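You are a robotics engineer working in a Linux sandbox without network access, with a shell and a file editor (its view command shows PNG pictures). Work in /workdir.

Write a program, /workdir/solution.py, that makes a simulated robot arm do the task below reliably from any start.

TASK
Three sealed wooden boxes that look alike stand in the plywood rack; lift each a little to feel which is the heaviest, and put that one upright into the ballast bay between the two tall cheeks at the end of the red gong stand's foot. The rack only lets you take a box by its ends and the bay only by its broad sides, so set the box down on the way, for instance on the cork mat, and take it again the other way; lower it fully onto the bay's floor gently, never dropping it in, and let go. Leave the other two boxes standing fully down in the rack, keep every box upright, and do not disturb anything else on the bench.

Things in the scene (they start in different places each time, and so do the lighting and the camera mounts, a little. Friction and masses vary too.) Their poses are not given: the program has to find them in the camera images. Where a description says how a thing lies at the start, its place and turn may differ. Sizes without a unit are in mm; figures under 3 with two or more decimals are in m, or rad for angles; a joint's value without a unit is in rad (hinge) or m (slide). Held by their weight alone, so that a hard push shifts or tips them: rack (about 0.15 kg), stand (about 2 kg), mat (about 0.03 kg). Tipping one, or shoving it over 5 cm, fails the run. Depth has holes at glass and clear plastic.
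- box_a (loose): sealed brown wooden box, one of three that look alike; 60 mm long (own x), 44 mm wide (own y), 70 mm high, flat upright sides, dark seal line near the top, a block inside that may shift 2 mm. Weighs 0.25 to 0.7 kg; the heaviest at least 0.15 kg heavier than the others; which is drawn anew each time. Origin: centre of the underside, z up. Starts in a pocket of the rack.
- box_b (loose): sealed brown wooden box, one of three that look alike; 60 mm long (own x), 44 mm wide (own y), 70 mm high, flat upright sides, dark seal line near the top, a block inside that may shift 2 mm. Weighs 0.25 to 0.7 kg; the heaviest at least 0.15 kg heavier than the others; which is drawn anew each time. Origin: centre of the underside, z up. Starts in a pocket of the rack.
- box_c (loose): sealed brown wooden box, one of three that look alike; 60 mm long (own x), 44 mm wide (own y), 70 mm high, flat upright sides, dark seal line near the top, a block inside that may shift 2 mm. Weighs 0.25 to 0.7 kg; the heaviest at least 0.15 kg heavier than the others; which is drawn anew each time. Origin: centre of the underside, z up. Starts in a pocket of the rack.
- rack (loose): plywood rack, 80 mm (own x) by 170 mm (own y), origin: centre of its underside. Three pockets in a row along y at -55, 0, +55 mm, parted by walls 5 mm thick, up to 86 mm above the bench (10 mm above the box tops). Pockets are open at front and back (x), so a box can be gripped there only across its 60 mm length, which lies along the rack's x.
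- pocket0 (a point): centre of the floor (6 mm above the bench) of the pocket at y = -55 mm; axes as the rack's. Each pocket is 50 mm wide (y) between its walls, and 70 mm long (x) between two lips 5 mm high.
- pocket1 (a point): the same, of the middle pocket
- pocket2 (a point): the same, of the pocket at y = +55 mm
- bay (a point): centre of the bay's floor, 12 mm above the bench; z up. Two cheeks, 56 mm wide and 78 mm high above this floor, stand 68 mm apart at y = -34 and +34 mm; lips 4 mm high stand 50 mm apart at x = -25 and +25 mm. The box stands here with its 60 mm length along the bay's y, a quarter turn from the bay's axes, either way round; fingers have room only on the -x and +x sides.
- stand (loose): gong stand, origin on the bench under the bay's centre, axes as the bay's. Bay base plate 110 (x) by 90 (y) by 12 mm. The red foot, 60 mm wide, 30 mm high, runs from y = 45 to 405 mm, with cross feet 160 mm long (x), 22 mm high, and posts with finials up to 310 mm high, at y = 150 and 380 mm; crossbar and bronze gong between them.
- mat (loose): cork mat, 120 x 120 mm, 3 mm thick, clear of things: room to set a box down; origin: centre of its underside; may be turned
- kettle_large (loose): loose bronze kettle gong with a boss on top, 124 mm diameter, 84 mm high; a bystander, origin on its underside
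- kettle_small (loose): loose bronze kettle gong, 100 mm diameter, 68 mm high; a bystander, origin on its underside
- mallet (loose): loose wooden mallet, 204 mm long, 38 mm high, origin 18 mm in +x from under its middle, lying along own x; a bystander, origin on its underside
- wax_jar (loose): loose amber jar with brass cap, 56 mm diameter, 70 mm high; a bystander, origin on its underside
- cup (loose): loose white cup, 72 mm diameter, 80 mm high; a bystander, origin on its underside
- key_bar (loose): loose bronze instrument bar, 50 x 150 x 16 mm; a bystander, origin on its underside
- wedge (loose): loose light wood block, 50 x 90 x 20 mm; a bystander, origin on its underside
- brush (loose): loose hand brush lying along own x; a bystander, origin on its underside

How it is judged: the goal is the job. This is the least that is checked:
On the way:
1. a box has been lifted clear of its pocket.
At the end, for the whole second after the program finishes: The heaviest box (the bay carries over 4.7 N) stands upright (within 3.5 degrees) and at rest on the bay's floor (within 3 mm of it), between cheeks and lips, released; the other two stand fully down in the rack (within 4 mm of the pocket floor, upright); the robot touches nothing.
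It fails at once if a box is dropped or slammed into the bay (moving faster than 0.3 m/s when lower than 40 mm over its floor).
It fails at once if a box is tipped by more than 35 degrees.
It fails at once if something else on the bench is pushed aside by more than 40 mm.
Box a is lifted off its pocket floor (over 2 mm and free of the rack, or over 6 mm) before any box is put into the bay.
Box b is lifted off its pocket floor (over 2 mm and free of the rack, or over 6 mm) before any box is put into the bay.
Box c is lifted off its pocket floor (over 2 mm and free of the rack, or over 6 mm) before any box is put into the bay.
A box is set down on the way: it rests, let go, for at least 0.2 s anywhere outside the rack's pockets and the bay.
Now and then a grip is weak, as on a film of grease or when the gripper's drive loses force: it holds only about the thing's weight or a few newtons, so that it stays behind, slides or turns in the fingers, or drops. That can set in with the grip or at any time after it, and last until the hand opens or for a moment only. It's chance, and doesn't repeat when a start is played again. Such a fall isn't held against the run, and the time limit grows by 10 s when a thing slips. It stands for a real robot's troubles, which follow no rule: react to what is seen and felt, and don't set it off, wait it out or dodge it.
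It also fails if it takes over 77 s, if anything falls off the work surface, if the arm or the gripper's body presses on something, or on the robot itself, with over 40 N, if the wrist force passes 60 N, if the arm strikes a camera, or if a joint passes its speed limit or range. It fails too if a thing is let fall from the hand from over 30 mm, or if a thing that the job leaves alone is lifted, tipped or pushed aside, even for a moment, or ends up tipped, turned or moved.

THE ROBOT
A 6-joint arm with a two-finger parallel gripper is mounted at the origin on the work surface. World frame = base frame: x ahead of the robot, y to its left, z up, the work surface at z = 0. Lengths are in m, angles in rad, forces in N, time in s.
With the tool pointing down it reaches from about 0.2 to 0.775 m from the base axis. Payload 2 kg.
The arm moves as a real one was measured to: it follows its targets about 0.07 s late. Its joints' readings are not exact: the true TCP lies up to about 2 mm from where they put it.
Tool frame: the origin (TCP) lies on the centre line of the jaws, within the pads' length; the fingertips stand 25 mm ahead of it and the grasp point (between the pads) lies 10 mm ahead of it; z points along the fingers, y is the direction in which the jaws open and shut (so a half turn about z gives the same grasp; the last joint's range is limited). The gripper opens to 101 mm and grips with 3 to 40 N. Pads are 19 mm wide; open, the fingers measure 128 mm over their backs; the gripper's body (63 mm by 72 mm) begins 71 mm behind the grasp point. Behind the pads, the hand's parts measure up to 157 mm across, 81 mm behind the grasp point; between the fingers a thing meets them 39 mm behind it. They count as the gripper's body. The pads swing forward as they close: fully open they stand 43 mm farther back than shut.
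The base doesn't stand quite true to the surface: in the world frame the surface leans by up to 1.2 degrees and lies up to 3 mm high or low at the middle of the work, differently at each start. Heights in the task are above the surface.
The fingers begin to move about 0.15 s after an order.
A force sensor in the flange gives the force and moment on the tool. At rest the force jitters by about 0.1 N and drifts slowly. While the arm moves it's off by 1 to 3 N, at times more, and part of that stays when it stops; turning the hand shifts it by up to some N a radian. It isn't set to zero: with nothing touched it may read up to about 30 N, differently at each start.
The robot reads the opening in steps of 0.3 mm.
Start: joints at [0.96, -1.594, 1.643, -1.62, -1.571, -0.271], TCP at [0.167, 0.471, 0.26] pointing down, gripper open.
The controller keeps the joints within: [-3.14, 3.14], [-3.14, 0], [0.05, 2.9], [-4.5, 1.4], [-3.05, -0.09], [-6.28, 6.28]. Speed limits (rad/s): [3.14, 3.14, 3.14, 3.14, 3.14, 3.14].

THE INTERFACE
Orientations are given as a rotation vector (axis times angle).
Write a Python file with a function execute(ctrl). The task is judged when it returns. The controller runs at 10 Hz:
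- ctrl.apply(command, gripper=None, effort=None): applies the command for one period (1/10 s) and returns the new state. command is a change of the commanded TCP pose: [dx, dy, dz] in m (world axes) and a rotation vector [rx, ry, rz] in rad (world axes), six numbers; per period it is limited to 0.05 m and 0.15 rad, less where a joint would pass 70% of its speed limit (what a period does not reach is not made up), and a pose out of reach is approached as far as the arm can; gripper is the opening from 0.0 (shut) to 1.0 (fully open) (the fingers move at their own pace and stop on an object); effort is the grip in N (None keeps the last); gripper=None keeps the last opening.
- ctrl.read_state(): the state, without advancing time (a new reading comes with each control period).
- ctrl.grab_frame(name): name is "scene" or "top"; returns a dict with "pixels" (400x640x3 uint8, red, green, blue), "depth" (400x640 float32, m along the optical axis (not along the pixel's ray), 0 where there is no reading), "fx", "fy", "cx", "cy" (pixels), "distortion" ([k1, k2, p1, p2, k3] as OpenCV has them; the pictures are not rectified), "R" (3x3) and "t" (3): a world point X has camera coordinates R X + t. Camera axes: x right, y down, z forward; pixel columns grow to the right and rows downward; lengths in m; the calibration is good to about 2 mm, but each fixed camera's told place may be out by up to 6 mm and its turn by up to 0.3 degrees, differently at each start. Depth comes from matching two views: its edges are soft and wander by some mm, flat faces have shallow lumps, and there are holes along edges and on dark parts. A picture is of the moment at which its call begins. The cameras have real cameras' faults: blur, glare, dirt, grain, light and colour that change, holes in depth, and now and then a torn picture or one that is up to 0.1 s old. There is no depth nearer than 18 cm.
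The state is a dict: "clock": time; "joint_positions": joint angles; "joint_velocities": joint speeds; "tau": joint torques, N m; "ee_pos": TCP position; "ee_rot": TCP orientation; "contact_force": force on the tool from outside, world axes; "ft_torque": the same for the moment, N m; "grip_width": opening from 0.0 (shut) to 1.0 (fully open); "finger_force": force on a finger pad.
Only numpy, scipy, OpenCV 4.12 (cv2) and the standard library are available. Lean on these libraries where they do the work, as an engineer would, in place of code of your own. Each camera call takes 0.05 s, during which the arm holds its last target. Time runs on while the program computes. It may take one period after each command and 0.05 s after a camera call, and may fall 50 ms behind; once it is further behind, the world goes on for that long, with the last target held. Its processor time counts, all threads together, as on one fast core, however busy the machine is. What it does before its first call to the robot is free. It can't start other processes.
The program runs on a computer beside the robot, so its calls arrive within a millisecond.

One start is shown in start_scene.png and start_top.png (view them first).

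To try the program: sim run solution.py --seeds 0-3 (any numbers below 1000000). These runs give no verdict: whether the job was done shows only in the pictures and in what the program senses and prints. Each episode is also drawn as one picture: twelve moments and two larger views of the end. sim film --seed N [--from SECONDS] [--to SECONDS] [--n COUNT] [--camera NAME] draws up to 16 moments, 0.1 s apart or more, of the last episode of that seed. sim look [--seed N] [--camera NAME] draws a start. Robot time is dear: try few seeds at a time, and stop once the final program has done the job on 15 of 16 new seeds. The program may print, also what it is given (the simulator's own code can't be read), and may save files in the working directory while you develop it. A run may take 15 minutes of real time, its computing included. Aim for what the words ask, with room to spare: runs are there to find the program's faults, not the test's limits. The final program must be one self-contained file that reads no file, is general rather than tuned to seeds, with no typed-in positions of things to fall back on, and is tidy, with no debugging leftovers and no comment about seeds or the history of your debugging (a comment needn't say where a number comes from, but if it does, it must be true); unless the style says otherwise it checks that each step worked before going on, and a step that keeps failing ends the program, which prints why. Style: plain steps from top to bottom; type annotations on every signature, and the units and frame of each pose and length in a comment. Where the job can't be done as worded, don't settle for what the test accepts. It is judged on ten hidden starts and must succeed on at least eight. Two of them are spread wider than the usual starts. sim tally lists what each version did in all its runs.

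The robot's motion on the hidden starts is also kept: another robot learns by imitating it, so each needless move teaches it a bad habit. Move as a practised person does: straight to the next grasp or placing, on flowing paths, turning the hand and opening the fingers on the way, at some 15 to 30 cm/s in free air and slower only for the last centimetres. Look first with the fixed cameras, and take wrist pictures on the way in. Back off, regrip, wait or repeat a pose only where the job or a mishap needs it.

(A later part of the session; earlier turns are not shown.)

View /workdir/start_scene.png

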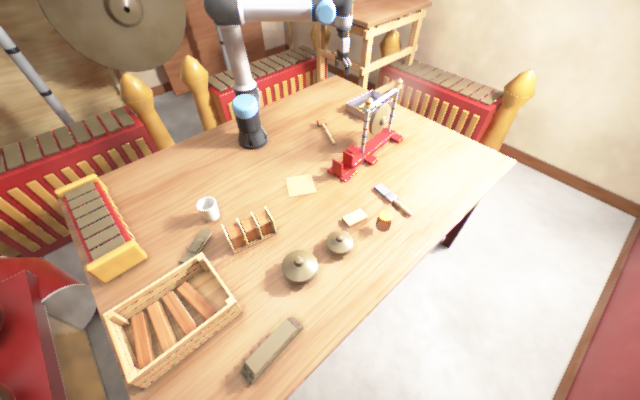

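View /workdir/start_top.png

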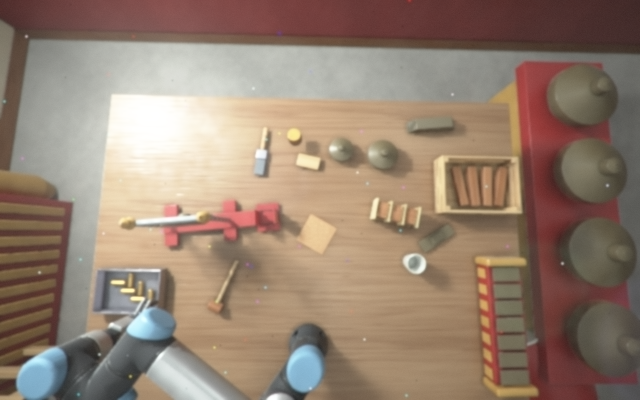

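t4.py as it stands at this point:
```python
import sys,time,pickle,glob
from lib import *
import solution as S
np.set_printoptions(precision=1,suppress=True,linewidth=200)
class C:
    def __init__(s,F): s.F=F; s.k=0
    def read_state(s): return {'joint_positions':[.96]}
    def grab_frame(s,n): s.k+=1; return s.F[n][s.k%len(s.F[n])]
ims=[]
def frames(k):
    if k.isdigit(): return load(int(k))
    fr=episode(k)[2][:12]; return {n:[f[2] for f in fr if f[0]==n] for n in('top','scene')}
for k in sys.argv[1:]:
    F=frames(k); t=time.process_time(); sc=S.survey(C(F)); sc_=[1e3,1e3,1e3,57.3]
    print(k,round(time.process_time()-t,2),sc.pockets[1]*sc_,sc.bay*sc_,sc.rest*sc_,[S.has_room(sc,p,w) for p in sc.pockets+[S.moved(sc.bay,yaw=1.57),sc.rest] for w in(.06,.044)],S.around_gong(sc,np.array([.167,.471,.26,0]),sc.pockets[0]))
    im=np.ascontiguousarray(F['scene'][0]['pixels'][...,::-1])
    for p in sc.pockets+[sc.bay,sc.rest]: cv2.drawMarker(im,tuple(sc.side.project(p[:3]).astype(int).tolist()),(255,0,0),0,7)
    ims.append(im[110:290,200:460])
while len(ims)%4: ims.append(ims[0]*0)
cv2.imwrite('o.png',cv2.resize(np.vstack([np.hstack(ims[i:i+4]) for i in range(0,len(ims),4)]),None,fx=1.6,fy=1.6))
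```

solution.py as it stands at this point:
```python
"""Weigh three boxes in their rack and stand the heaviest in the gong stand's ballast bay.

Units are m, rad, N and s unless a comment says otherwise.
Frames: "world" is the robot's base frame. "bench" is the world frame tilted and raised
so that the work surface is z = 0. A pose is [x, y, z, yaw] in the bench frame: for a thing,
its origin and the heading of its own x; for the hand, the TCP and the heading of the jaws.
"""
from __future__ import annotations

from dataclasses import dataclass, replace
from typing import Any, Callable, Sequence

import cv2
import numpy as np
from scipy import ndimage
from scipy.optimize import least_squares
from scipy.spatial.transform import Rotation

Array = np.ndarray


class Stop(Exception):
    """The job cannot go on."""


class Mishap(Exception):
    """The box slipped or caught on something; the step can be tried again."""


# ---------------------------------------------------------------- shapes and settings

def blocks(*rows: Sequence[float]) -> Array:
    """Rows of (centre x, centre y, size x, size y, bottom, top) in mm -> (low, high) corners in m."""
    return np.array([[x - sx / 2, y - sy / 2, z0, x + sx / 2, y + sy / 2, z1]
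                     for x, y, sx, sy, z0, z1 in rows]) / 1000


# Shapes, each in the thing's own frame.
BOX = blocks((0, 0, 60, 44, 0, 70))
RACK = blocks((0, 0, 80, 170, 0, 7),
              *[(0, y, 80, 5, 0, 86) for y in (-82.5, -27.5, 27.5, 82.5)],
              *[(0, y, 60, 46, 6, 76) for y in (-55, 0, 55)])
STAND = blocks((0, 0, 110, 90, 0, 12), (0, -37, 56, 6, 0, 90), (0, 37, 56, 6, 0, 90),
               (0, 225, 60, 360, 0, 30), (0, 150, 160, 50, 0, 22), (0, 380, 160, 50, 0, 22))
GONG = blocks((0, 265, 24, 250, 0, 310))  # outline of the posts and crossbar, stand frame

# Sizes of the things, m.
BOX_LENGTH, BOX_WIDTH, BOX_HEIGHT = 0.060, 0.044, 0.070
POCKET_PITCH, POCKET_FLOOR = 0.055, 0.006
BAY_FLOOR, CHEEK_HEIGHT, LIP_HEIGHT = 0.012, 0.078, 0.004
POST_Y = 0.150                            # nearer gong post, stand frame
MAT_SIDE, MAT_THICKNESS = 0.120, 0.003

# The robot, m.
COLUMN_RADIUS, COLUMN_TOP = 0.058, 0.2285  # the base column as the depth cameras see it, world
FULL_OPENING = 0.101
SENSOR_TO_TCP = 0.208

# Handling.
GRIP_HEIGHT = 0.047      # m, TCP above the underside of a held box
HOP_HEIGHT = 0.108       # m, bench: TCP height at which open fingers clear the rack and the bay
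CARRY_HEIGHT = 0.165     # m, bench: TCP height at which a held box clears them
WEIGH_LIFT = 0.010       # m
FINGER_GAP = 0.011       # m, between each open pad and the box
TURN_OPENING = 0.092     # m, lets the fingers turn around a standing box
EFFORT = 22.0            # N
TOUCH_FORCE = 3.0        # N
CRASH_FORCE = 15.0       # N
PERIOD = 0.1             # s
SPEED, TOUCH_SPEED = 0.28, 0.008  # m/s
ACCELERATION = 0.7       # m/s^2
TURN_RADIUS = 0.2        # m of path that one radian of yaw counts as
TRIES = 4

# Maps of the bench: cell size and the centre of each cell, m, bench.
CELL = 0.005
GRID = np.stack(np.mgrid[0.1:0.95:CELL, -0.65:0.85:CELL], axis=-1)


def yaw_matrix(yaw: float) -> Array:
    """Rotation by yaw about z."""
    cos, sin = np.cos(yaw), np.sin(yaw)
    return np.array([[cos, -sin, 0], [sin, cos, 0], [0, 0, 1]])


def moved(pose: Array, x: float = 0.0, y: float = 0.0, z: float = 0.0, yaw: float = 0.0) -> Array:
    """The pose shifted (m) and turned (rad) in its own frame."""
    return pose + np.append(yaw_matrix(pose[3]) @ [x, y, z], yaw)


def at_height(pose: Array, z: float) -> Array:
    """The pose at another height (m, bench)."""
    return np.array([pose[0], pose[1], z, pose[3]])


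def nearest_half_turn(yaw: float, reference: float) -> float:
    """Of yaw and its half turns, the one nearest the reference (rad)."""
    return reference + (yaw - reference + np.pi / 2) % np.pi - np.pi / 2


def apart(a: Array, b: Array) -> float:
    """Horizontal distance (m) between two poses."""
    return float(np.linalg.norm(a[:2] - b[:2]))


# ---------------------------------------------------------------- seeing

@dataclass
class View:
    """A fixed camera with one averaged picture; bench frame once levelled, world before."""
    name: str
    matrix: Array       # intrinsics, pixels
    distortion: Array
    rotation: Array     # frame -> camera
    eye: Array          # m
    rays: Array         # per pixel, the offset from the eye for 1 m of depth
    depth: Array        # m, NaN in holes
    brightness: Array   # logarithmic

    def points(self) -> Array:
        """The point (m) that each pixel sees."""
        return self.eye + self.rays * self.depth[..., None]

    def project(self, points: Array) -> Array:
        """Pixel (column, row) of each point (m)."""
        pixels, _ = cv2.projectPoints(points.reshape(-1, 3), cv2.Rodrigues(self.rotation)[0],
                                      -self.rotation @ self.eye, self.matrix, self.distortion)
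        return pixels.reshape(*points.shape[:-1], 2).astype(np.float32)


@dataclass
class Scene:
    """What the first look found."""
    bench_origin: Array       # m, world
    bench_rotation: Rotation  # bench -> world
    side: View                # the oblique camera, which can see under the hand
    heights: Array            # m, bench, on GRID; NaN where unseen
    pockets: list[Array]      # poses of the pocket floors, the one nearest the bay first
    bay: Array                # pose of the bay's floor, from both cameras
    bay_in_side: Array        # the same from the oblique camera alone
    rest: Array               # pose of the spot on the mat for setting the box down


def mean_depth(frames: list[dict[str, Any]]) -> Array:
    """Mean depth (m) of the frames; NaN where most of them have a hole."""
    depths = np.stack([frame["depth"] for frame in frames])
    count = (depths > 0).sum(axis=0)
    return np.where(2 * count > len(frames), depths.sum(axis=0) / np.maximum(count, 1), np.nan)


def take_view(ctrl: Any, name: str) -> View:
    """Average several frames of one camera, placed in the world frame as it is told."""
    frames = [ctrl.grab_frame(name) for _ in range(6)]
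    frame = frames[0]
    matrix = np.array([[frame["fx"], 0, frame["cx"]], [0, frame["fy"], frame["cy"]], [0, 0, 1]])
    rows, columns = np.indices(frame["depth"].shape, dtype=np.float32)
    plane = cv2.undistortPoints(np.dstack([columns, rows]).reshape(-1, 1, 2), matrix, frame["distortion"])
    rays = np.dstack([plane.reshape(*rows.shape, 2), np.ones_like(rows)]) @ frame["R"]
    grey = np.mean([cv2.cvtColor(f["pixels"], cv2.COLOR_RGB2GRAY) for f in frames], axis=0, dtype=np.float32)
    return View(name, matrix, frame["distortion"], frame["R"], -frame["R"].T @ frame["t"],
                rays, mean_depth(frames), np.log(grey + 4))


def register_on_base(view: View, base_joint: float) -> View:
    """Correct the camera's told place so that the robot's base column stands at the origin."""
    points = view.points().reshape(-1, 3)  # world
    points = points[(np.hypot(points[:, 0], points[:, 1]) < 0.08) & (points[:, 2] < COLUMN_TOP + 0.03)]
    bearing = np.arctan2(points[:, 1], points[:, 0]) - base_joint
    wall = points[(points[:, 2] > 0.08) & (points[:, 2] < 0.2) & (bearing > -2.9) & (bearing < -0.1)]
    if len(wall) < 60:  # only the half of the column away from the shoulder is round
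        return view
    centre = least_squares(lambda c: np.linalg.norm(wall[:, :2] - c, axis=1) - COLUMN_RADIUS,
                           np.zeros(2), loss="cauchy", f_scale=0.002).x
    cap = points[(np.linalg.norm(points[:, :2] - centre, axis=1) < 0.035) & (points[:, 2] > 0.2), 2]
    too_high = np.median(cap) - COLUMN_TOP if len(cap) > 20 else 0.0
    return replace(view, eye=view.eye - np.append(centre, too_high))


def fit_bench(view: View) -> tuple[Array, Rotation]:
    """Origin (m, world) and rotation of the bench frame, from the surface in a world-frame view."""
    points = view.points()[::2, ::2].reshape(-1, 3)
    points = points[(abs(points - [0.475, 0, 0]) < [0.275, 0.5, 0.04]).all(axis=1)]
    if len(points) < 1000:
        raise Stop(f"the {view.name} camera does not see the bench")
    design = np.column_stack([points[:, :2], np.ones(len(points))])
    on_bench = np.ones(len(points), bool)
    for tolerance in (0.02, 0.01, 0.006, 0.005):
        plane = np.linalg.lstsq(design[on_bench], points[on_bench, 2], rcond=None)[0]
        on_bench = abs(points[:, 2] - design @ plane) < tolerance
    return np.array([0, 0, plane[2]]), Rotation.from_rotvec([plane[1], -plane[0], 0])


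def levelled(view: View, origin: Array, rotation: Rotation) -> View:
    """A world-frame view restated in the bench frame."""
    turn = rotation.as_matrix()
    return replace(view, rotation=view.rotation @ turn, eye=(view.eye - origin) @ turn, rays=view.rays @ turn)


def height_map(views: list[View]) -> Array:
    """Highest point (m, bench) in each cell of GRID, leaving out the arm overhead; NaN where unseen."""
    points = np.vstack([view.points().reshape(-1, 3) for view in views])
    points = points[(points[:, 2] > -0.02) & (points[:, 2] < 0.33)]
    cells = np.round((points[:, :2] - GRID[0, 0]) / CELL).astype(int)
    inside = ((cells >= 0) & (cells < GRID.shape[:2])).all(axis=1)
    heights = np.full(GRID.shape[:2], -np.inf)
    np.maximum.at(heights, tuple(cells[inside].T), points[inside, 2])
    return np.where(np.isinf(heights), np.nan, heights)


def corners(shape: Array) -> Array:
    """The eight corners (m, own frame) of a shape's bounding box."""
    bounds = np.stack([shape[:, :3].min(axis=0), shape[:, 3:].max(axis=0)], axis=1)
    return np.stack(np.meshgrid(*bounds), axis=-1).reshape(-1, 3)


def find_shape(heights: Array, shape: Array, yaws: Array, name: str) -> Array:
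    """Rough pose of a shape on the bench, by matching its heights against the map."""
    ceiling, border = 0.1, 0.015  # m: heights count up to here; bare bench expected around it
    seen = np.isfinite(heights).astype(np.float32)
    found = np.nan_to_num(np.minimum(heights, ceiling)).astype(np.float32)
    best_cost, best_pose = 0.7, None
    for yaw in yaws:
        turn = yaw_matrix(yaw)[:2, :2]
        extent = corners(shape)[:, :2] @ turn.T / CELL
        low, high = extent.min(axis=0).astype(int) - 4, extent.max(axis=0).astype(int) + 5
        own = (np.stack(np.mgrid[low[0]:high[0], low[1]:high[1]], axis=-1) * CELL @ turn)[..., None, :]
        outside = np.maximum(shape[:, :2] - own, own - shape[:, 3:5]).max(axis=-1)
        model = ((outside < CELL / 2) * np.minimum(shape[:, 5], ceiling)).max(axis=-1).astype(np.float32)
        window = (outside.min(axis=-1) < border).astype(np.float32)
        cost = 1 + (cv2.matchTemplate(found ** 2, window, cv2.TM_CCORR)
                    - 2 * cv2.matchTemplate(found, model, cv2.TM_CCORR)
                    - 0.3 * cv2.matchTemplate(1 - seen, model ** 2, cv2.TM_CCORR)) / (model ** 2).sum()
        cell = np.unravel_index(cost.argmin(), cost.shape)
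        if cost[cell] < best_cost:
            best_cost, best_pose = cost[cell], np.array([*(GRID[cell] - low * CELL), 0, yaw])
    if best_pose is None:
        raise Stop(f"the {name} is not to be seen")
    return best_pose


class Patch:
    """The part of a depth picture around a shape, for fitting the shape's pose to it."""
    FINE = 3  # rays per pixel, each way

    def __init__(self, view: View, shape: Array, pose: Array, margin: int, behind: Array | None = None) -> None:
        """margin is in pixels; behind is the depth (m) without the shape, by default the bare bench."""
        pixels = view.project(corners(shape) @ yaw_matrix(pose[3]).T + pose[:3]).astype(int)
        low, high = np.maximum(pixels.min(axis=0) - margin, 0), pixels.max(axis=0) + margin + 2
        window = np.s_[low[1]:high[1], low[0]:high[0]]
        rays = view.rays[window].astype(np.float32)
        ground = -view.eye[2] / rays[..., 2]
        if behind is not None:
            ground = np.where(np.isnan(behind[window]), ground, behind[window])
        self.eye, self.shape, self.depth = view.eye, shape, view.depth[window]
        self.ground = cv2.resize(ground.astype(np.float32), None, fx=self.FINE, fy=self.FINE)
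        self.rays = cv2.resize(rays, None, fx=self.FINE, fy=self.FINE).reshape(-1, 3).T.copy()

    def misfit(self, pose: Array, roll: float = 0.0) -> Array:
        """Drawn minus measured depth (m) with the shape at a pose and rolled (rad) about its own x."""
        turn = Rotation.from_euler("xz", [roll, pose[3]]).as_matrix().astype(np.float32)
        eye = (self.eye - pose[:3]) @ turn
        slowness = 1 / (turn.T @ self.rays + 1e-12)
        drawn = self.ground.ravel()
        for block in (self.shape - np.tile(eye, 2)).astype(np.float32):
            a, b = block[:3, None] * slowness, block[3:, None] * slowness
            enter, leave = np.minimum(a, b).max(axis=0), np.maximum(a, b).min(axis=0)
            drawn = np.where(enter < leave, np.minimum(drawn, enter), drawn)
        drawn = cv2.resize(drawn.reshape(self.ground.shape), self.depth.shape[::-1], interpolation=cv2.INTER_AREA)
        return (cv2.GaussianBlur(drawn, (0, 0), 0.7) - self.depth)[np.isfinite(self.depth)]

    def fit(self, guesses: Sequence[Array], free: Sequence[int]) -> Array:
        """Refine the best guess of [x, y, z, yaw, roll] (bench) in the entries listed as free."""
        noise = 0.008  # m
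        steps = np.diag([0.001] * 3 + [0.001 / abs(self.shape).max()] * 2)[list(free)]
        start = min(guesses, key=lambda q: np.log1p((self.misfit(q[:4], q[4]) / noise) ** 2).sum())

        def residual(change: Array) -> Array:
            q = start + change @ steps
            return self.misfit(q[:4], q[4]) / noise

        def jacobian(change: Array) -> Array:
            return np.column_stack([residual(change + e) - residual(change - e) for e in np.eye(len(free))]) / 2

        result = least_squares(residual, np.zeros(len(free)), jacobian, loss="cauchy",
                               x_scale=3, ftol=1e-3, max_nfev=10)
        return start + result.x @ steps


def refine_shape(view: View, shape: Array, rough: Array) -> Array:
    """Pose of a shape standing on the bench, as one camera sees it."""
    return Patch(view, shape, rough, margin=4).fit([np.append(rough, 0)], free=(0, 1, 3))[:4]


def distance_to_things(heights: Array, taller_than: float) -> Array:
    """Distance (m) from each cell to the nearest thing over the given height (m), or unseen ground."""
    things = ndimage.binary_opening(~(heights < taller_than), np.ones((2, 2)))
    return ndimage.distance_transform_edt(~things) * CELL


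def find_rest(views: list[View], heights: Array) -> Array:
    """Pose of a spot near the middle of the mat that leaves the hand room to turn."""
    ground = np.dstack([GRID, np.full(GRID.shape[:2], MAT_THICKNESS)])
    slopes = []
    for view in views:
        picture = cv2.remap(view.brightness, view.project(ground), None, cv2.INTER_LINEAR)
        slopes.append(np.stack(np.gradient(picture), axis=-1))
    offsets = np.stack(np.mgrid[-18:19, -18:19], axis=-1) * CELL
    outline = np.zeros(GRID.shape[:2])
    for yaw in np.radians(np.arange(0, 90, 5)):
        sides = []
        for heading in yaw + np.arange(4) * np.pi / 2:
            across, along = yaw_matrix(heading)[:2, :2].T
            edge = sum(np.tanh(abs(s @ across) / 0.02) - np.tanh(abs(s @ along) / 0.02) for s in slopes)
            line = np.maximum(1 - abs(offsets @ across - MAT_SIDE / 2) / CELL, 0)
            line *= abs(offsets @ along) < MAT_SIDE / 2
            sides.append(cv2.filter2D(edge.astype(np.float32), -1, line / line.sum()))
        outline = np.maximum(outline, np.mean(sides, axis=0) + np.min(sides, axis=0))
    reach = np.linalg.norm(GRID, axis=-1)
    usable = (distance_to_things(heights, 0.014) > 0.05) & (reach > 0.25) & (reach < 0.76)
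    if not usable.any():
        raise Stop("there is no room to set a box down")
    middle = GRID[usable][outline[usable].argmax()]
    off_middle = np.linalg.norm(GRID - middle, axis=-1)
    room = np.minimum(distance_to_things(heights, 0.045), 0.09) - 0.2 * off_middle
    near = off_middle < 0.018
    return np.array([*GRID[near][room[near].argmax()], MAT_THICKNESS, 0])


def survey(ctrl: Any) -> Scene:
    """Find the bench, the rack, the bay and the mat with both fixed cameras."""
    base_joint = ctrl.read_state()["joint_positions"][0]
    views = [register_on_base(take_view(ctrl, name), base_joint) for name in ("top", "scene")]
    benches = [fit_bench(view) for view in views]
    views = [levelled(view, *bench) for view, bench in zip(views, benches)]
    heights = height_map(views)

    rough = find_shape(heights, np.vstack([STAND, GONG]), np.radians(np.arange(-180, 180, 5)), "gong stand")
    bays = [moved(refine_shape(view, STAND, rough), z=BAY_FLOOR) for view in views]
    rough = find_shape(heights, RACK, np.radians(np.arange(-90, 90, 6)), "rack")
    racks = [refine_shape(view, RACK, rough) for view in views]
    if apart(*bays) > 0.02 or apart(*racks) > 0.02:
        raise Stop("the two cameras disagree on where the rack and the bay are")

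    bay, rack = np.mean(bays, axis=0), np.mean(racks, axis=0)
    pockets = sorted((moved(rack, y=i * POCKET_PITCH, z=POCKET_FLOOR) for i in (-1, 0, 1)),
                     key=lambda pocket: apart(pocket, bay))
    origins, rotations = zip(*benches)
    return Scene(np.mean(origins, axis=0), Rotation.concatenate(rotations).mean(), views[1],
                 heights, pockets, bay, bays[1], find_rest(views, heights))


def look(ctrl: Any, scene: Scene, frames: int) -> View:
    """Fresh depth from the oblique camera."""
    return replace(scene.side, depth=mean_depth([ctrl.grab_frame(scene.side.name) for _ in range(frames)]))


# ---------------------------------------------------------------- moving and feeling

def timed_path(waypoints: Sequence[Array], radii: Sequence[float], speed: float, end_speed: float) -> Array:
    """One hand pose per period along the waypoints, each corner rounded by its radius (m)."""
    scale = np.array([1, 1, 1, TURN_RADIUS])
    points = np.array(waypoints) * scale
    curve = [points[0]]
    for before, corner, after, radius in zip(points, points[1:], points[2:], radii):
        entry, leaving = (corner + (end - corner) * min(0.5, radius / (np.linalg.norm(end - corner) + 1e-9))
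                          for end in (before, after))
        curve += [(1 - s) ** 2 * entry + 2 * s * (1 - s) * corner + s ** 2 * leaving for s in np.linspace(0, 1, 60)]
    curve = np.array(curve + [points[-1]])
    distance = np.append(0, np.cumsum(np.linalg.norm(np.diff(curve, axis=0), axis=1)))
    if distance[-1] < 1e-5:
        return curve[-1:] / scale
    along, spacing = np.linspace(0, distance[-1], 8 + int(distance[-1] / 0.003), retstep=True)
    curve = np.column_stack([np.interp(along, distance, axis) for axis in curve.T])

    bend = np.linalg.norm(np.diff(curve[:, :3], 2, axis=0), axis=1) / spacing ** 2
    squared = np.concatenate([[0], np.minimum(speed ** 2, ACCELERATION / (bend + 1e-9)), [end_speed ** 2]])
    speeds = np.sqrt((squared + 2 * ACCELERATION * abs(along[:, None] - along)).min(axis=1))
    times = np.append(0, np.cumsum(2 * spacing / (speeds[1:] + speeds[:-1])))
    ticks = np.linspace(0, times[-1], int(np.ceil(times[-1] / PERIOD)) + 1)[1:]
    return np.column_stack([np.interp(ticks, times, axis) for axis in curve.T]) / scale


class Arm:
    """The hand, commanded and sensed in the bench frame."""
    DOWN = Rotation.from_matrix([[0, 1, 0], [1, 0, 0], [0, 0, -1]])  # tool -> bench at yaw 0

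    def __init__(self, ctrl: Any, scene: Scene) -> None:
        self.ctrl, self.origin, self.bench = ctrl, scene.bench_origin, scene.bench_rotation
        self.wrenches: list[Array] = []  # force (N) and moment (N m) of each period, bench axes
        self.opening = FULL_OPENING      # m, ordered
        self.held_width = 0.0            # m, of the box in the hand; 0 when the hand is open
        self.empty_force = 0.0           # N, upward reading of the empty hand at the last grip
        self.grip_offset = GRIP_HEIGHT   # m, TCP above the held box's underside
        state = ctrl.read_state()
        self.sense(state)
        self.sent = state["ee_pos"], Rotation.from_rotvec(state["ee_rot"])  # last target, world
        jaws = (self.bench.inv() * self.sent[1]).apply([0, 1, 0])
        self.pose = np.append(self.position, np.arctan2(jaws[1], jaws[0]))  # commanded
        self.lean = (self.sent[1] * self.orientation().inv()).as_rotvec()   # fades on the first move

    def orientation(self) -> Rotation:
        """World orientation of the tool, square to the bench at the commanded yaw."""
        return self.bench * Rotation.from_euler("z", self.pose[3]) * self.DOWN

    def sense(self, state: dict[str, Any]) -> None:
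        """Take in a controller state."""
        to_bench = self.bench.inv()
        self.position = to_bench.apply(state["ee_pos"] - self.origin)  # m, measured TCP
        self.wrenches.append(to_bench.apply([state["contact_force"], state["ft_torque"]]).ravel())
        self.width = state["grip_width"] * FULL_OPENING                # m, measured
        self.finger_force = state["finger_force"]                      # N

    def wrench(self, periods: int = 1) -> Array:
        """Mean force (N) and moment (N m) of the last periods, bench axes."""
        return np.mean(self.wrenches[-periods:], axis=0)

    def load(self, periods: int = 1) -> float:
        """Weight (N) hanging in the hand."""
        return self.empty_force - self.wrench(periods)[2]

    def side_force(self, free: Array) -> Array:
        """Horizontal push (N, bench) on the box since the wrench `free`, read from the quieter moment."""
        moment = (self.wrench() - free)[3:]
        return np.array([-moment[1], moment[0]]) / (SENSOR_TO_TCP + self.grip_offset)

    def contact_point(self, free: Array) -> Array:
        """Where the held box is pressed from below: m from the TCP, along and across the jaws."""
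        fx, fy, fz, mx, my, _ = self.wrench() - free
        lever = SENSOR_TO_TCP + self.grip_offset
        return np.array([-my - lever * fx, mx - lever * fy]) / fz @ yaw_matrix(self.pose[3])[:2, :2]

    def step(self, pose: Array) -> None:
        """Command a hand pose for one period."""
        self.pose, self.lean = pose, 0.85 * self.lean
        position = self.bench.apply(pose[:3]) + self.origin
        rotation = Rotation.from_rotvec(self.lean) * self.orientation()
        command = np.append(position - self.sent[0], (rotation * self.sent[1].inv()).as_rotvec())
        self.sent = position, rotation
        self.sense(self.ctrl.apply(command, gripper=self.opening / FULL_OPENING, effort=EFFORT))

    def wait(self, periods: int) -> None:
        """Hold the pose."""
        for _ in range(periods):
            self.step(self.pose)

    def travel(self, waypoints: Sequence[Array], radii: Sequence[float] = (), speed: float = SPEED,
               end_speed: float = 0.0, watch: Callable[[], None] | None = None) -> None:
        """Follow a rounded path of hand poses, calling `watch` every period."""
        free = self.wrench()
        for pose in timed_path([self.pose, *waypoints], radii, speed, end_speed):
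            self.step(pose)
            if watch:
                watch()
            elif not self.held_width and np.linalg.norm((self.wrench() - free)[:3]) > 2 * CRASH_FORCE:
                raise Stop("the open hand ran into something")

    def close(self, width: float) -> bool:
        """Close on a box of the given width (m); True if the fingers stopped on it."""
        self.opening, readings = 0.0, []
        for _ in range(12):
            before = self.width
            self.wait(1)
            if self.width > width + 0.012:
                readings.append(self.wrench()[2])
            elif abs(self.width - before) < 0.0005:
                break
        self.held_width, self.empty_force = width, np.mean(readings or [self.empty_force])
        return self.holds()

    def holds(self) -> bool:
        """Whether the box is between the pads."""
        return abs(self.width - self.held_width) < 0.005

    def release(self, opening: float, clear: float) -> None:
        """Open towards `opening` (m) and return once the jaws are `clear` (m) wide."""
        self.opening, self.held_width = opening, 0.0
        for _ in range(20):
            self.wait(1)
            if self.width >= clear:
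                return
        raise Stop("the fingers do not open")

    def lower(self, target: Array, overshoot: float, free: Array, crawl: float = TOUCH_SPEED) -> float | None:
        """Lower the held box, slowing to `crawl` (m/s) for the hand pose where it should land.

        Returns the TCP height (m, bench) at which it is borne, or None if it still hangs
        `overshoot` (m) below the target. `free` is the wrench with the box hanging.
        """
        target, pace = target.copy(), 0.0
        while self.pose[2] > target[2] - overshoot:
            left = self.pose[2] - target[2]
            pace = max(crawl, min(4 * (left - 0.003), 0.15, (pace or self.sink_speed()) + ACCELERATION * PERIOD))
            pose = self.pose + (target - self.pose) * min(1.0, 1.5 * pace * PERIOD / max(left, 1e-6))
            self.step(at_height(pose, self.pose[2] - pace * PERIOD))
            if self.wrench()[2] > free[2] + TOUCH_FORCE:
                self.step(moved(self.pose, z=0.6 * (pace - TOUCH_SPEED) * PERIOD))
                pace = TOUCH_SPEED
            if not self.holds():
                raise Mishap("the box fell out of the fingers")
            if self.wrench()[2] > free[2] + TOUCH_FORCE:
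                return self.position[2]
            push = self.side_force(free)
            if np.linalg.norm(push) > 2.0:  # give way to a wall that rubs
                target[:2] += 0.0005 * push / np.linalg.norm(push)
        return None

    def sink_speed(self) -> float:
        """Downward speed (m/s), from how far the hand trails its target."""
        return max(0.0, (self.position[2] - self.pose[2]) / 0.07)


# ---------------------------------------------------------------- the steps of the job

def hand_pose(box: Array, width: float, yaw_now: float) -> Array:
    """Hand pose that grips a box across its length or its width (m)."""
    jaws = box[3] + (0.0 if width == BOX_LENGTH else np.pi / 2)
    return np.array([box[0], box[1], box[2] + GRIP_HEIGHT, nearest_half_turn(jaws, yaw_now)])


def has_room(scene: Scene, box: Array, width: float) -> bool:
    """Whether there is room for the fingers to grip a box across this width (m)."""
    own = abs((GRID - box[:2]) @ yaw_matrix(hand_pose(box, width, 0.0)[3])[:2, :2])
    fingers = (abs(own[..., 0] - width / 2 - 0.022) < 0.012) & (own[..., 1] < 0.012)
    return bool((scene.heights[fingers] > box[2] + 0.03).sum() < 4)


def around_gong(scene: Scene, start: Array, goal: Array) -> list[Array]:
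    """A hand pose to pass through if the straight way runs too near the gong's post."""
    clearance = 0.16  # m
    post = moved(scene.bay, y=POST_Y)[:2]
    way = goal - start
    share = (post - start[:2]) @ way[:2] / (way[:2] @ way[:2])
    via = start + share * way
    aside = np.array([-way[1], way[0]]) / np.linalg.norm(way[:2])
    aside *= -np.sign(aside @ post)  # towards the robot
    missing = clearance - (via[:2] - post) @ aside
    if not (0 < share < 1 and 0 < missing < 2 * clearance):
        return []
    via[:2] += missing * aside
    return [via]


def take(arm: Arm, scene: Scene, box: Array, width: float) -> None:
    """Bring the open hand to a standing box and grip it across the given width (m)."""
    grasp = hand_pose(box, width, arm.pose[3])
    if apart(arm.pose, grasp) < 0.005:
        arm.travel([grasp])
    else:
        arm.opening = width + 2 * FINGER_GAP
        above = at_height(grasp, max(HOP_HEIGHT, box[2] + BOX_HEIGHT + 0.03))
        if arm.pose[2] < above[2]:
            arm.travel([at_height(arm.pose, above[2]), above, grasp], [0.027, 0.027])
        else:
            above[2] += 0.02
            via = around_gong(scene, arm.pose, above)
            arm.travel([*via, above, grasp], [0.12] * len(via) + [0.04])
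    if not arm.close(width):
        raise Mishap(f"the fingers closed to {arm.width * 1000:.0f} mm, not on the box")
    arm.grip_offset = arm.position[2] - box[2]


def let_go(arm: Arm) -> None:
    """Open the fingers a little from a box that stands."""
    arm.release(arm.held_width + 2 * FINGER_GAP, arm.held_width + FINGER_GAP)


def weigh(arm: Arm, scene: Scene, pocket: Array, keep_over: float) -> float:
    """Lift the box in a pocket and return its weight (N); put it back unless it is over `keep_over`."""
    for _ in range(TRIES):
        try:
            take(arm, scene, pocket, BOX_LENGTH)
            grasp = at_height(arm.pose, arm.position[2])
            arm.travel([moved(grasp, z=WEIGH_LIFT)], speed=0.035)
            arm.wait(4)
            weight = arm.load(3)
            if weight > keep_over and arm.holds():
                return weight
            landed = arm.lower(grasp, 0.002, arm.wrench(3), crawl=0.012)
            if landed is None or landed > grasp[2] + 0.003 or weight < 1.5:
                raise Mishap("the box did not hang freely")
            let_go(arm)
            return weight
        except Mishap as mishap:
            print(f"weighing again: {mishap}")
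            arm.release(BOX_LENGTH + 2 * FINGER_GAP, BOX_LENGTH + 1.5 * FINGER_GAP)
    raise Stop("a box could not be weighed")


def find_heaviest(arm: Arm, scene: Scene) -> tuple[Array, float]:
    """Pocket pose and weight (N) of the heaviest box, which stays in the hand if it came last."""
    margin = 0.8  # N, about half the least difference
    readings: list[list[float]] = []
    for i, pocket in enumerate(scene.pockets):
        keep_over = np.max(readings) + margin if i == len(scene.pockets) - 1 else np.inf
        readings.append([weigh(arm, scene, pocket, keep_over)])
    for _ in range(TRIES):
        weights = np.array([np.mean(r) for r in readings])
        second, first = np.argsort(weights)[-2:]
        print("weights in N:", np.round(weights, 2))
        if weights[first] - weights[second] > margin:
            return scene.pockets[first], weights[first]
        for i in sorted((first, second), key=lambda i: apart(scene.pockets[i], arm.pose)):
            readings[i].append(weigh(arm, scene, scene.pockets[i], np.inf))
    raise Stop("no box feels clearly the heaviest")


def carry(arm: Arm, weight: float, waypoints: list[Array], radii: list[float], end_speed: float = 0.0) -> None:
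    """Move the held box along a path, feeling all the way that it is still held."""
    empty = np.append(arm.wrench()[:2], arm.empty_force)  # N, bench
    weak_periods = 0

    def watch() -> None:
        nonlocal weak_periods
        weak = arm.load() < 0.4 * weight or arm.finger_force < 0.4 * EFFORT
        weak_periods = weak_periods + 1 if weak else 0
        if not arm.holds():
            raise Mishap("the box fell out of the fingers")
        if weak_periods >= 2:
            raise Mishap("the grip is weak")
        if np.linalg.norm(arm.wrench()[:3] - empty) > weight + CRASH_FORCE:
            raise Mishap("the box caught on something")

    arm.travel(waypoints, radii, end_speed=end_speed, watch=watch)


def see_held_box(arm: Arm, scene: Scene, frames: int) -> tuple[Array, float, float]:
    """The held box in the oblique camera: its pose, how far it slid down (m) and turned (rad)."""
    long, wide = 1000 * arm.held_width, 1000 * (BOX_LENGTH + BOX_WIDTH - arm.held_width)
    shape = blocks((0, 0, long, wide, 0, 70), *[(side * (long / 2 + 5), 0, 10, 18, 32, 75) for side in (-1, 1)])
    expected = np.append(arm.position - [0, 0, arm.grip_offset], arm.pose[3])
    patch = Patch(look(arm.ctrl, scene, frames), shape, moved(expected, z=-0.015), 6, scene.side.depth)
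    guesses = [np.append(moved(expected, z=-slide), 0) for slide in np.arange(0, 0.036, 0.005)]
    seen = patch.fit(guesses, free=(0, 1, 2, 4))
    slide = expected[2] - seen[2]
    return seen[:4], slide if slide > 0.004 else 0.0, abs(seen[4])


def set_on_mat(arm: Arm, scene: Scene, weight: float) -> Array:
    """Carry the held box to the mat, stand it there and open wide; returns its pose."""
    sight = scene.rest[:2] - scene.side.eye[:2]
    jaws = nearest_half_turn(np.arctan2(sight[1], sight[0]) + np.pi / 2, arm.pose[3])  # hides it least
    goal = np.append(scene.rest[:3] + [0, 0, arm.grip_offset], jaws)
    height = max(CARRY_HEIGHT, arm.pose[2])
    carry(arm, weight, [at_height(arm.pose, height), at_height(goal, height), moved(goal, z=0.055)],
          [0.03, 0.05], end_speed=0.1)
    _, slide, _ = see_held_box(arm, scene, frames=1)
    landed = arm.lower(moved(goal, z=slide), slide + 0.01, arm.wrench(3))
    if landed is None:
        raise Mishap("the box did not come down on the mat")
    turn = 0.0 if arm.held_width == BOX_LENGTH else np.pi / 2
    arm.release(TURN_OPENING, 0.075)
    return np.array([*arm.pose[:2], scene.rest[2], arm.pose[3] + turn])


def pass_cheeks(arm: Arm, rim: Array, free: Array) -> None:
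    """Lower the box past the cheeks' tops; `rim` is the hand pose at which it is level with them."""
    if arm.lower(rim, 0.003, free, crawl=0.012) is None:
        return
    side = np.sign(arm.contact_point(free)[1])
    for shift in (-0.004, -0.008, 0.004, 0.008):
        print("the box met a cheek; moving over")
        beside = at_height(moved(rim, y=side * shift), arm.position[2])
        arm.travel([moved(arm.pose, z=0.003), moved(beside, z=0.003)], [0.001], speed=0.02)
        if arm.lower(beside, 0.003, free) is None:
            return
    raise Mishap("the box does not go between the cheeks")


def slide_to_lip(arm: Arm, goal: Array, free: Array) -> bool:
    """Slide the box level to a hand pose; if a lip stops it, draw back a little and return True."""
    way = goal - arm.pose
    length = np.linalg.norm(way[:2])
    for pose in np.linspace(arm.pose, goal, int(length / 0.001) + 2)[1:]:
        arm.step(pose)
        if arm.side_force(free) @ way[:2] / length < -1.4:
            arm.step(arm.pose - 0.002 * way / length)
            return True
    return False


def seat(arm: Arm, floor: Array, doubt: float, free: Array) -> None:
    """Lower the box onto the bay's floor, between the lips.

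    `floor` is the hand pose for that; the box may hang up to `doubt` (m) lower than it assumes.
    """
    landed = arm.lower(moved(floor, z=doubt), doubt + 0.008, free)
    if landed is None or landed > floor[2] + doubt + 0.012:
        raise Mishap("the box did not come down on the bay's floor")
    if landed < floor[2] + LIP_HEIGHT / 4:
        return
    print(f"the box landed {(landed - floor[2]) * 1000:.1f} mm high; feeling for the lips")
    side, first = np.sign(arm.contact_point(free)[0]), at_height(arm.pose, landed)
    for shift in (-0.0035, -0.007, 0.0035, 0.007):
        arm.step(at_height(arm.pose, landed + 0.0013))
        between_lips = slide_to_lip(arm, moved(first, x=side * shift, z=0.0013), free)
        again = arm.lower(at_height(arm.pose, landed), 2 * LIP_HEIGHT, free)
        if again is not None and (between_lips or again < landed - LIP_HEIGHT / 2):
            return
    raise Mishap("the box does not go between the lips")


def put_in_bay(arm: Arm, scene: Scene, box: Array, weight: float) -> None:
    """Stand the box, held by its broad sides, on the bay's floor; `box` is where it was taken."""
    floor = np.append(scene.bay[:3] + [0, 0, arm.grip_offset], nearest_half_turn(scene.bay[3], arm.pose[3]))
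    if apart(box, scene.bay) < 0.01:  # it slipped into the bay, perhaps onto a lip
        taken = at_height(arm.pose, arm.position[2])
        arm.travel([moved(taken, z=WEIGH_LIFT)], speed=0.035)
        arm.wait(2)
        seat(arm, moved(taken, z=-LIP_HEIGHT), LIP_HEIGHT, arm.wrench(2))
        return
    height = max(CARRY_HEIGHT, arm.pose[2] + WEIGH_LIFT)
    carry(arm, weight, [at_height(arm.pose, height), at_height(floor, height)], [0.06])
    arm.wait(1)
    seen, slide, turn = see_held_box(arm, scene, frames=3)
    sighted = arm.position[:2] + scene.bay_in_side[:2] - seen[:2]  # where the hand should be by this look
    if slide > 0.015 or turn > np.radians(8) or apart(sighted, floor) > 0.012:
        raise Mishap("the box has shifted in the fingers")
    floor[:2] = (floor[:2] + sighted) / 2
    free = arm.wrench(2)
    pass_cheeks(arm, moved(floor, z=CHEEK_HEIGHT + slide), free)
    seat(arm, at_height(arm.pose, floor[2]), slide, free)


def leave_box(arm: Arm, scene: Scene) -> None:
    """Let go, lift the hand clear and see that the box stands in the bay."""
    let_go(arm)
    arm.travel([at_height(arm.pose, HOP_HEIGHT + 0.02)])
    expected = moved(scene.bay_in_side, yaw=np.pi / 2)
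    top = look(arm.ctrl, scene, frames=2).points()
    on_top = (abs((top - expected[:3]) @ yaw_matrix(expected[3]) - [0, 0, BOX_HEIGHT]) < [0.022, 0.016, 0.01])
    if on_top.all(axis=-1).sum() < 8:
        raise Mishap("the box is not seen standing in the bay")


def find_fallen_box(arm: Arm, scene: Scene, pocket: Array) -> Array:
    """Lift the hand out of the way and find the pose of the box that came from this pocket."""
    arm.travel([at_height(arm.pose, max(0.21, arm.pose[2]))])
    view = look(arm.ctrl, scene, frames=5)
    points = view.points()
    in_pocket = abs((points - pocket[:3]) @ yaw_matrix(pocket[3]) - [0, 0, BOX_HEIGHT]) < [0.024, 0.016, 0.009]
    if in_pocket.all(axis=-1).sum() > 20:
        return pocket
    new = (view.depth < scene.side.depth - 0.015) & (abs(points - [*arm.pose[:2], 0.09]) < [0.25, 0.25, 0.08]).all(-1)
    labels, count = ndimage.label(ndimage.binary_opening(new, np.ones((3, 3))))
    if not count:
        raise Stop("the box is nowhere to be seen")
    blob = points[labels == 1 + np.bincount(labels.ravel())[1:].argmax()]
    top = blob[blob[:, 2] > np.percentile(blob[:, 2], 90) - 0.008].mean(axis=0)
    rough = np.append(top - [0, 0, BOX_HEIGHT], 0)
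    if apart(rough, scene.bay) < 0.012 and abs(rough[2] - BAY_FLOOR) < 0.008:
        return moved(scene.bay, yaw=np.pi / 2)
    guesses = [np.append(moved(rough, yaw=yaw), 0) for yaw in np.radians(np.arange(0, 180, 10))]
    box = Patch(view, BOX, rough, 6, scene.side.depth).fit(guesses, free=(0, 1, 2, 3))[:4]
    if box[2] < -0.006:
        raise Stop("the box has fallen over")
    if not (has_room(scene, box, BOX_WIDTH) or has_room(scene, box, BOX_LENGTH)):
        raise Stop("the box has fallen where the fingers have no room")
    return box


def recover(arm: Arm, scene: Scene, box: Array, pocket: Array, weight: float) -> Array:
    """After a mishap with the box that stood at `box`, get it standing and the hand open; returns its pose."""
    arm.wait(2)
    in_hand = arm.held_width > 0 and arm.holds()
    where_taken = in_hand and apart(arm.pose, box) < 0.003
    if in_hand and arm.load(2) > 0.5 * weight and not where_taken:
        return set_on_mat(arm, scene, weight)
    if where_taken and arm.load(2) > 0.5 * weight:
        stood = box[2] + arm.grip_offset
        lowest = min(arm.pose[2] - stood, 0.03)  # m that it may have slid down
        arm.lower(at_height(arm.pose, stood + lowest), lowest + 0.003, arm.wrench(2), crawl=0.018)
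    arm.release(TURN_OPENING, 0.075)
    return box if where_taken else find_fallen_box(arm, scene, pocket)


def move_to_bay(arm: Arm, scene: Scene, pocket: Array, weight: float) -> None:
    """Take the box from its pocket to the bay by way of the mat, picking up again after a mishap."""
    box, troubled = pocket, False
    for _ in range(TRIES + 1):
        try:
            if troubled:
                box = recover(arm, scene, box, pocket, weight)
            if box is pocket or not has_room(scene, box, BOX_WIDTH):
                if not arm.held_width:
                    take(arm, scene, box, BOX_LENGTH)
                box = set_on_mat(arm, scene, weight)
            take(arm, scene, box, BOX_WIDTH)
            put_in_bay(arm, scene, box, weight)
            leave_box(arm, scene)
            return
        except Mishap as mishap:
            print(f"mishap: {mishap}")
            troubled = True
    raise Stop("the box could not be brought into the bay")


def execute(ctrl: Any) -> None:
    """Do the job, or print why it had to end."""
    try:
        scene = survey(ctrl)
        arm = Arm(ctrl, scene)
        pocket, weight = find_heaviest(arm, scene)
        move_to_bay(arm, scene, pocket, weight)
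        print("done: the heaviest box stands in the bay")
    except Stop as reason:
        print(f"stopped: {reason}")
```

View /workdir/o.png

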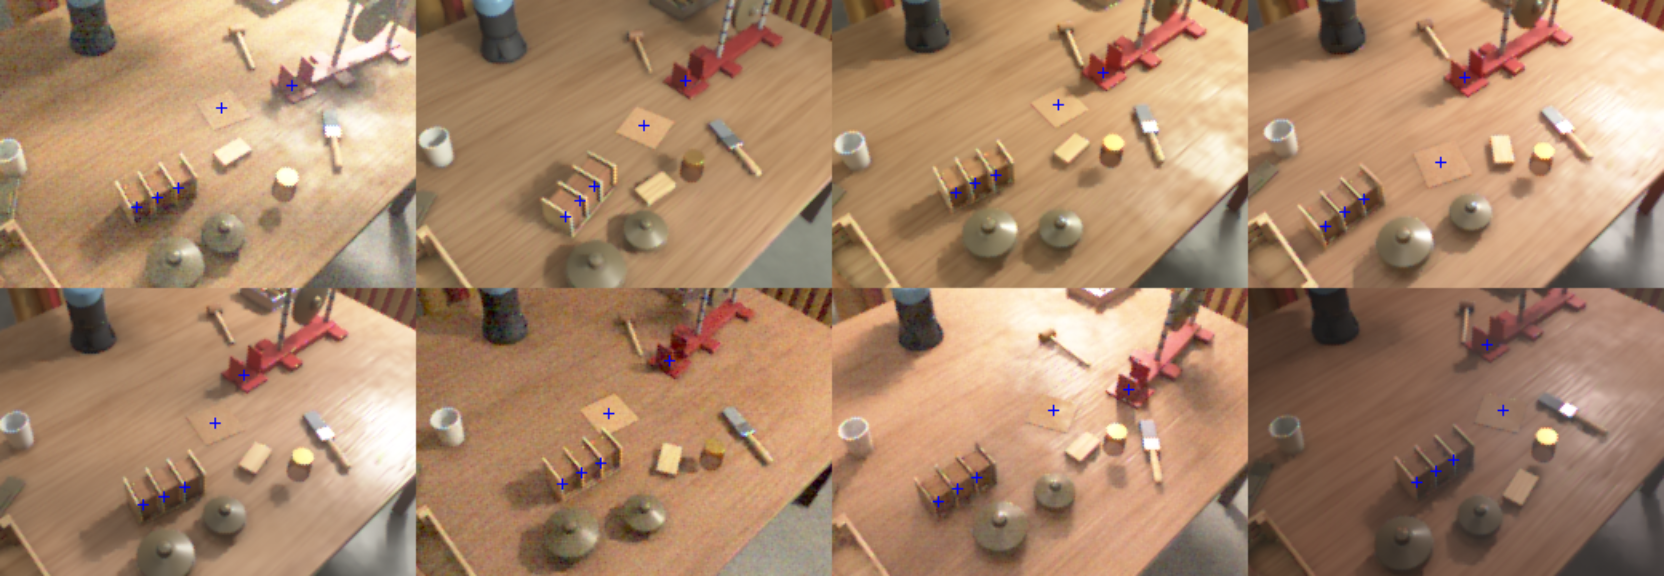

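```bash
cd /workdir; cat > t5.py <<'E'
import sys; sys.argv=sys.argv[:1]+['0']
exec(open('t4.py').read())
import cProfile,pstats
F=load(4); cProfile.run('S.survey(C(F))','p.out'); pstats.Stats('p.out').sort_stats('cumtime').print_stats(14)
ims=[]
for i in(4,7,0,2):
    sc=S.survey(C(load(i))); p=sc.pockets[1]
    g=np.stack(np.mgrid[.15:-.15:-.001,.15:-.15:-.001],-1)@S.yaw_matrix(p[3])[:2,:2].T+p[:2]
    ij=((g-S.GRID[0,0])/S.CELL).astype(np.float32)
    h=cv2.remap(np.nan_to_num(sc.heights,nan=-.01).astype(np.float32),ij[...,1],ij[...,0],0)
    im=cv2.applyColorMap(np.clip(h/.1*255,0,255).astype(np.uint8),cv2.COLORMAP_TURBO)
    for x in(150-55,150+55): cv2.line(im,(80,x),(220,x),(255,255,255))
    ims.append(cv2.resize(im,None,fx=1.5,fy=1.5))
cv2.imwrite('o.png',np.hstack(ims))
E
OMP_NUM_THREADS=1 OPENBLAS_NUM_THREADS=1 python t5.py
```

View /workdir/o.png

```text
0 5.74 [ 625.4 -219.4    6.   -11. ] [578.2 325.   12.  -11.3] [505. 110.   3.   0.] [True, False, True, False, True, False, False, True, True, True] []
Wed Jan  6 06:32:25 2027    p.out

         39012 function calls (38998 primitive calls) in 3.302 seconds

   Ordered by: cumulative time
   List reduced from 326 to 14 due to restriction <14>

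   ncalls  tottime  percall  cumtime  percall filename:lineno(function)
        1    0.000    0.000    3.302    3.302 {built-in method builtins.exec}
        1    0.005    0.005    3.301    3.301 <string>:1(<module>)
        1    0.001    0.001    3.296    3.296 /workdir/solution.py:329(survey)
        2    0.323    0.161    1.055    0.528 /workdir/solution.py:216(find_shape)
        1    0.034    0.034    1.004    1.004 /workdir/solution.py:300(find_rest)
        4    0.000    0.000    0.740    0.185 /workdir/solution.py:289(refine_shape)
        4    0.001    0.000    0.731    0.183 /workdir/solution.py:271(fit)
      131    0.518    0.004    0.660    0.005 /workdir/solution.py:258(misfit)
      127    0.008    0.000    0.645    0.005 /workdir/solution.py:277(residual)
```

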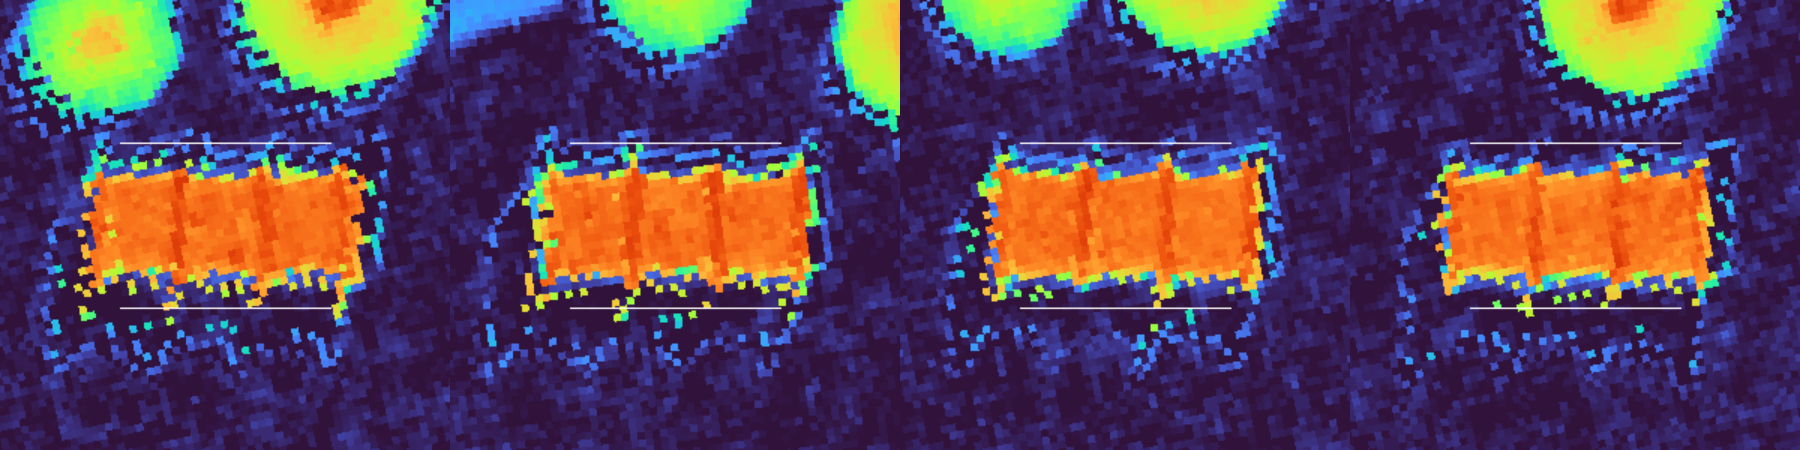

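```bash
cd /workdir; python - <<'E'
s=open('solution.py').read()
s=s.replace('''def height_map(views: list[View]) -> Array:''','''def height_map(view: View) -> Array:''')
s=s.replace('''np.vstack([view.points().reshape(-1, 3) for view in views])''','''view.points().reshape(-1, 3)''')
s=s.replace('''heights = height_map(views)''','''heights = np.fmin(*map(height_map, views))  # the lower of the two drops stray points at edges''')
open('solution.py','w').write(s)
E
cat > hook.py <<'E'

NOTES={}
_see=see_held_box
def see_held_box(arm,scene,frames):
    t=arm.ctrl.read_state()['clock']; r=_see(arm,scene,frames); d=(r[0][:3]-arm.position+[0,0,arm.grip_offset])*1e3
    print('  see t=%.2f dt=%.2f'%(t,arm.ctrl.read_state()['clock']-t),d.round(1),round(r[1]*1e3,1),round(np.degrees(r[2]),1))
    NOTES['sighted']=arm.position[:2]+scene.bay_in_side[:2]-r[0][:2]; NOTES['bay']=scene.bay; return r
_lower=Arm.lower
def lower(self,target,overshoot,free,crawl=TOUCH_SPEED):
    r=_lower(self,target,overshoot,free,crawl)
    if r is not None: print('  landed t=%.1f %+.1f F=%.0f'%(self.ctrl.read_state()['clock'],(r-target[2])*1e3,self.wrench()[2]-free[2]),(self.contact_point(free)*1e3).round(0))
    return r
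Arm.lower=lower
_seat=seat
def seat(arm,floor,doubt,free):
    _seat(arm,floor,doubt,free)
    if not PROBE: return
    p=at_height(arm.pose,arm.position[2]+.0015); arm.step(p); arm.wait(2); out=[]
    for d in((1,0),(-1,0),(0,1),(0,-1)):
        f=arm.wrench(2); way=(moved(p,*d)-p)
        for k in range(12):
            arm.step(arm.pose+way*.0008)
            if arm.side_force(f)@way[:2]<-1: break
        else: print('  PROBE no wall',d)
        out.append(arm.position[:2].copy()); arm.travel([p],speed=.03); arm.wait(2)
    R=yaw_matrix(p[3])[:2,:2]; o=(np.array(out)-p[:2])@R; c=np.array([o[:2,0].mean(),o[2:,1].mean()]); truth=p[:2]+R@c
    NOTES['truth']=truth
    print('  PROBE play',((o[0,0]-o[1,0])*1e3).round(1),((o[2,1]-o[3,1])*1e3).round(1),'abs err',((NOTES['bay'][:2]-truth)*1e3).round(1),'rel err',((NOTES['sighted']-truth)*1e3).round(1))
    arm.lower(moved(p,z=-.0015),.003,free)
E
cat > dev.sh <<'E'
#!/bin/bash
# dev.sh TAG PROBE SEEDS [extra]
(cat solution.py hook.py $4 logwrap.py; echo "TAG='$1'; PROBE=$2") > run_$1.py; sim run run_$1.py --seeds $3 | grep -v drawn
E
chmod +x dev.sh; python t4.py 0 1 2 3 4 5 6 7; ./dev.sh a 1 8-9
```

```text
0 6.61 [ 625.4 -219.4    6.   -11. ] [578.2 325.   12.  -11.3] [505. 110.   3.   0.] [True, False, True, False, True, False, False, True, True, True] []
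1 3.77 [ 636.2 -202.5    6.    12.8] [516.7 311.4  12.    1. ] [560.  90.   3.   0.] [True, False, True, False, True, False, False, True, True, True] []
2 3.61 [ 580.9 -231.9    6.   -11.5] [511.  297.2  12.   -0.7] [515. 110.   3.   0.] [True, False, True, False, True, False, False, True, True, True] []
3 4.38 [ 577.9 -362.2    6.     2.2] [420.3 168.9  12.   -0.4] [610. -90.   3.   0.] [True, False, True, False, True, False, False, True, True, True] [array([0.3, 0.2, 0.2, 0. ])]
4 5.1 [ 644.1 -200.     6.   -12.4] [463.3 240.9  12.    0. ] [545.  50.   3.   0.] [True, False, True, False, True, False, False, True, True, True] []
5 6.21 [ 614.7 -173.6    6.    -6.8] [467.2 288.7  12.    9. ] [505.  10.   3.   0.] [True, False, True, False, True, False, False, True, True, True] []
6 5.46 [ 576.4 -269.2    6.    -2.7] [631.6 303.5  12.    8.6] [540.  85.   3.   0.] [True, False, True, False, True, False, False, True, True, True] []
7 3.73 [ 640.4 -151.9    6.    -7.9] [403.9 285.3  12.   -0.7] [620. 115.   3.   0.] [True, False, True, False, True, False, False, True, True, True] [array([ 0.3,  0.3,  0.2, -0. ])]
seed 8: ran (31.02 s, 0.62 s of it while the program computed)
  peaks (forces smoothed over 0.04 s; joint_speed as a share of its limit): {'wrist_N': 8.75, 'joint_speed': 0.42}
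  printed:
      landed t=6.7 +0.0 F=11 [ 3. 11.]
      landed t=10.3 +0.0 F=10 [-6. 13.]
    weights in N: [4.8  3.67 7.08]
      see t=15.32 dt=0.05 [-4.9 -1.4  1.5] 0.0 0.9
      landed t=16.7 +0.6 F=6 [ 2. 18.]
      see t=21.57 dt=0.15 [-1.  -2.1  1.2] 0.0 1.1
      landed t=24.4 +0.6 F=7 [ 12. -13.]
      PROBE play 5.1 7.3 abs err [-1.4 -4.4] rel err [-1.  -2.1]
      landed t=28.6 -0.0 F=9 [ 2. -9.]
    done: the heaviest box stands in the bay
    LOG a_091948
seed 9: ran (31.33 s, 0.53 s of it while the program computed)
  peaks (forces smoothed over 0.04 s; joint_speed as a share of its limit): {'wrist_N': 13.48, 'joint_speed': 0.42}
  printed:
      landed t=6.7 -0.0 F=9 [-26.  10.]
      landed t=10.3 +0.0 F=9 [-12.   5.]
    weights in N: [3.68 2.96 6.41]
      see t=15.33 dt=0.05 [-0.4  0.   0.5] 0.0 0.2
      landed t=16.9 -0.3 F=19 [ 1. 22.]
      see t=21.68 dt=0.15 [ 1.2 -1.4  2.5] 0.0 0.4
      landed t=24.7 -0.7 F=12 [-45.  -0.]
      PROBE play 5.3 7.6 abs err [-1.1 -2. ] rel err [-2.6 -0.3]
      landed t=28.9 +0.0 F=9 [-32.  -1.]
    done: the heaviest box stands in the bay
    LOG a_048232
2 run
```

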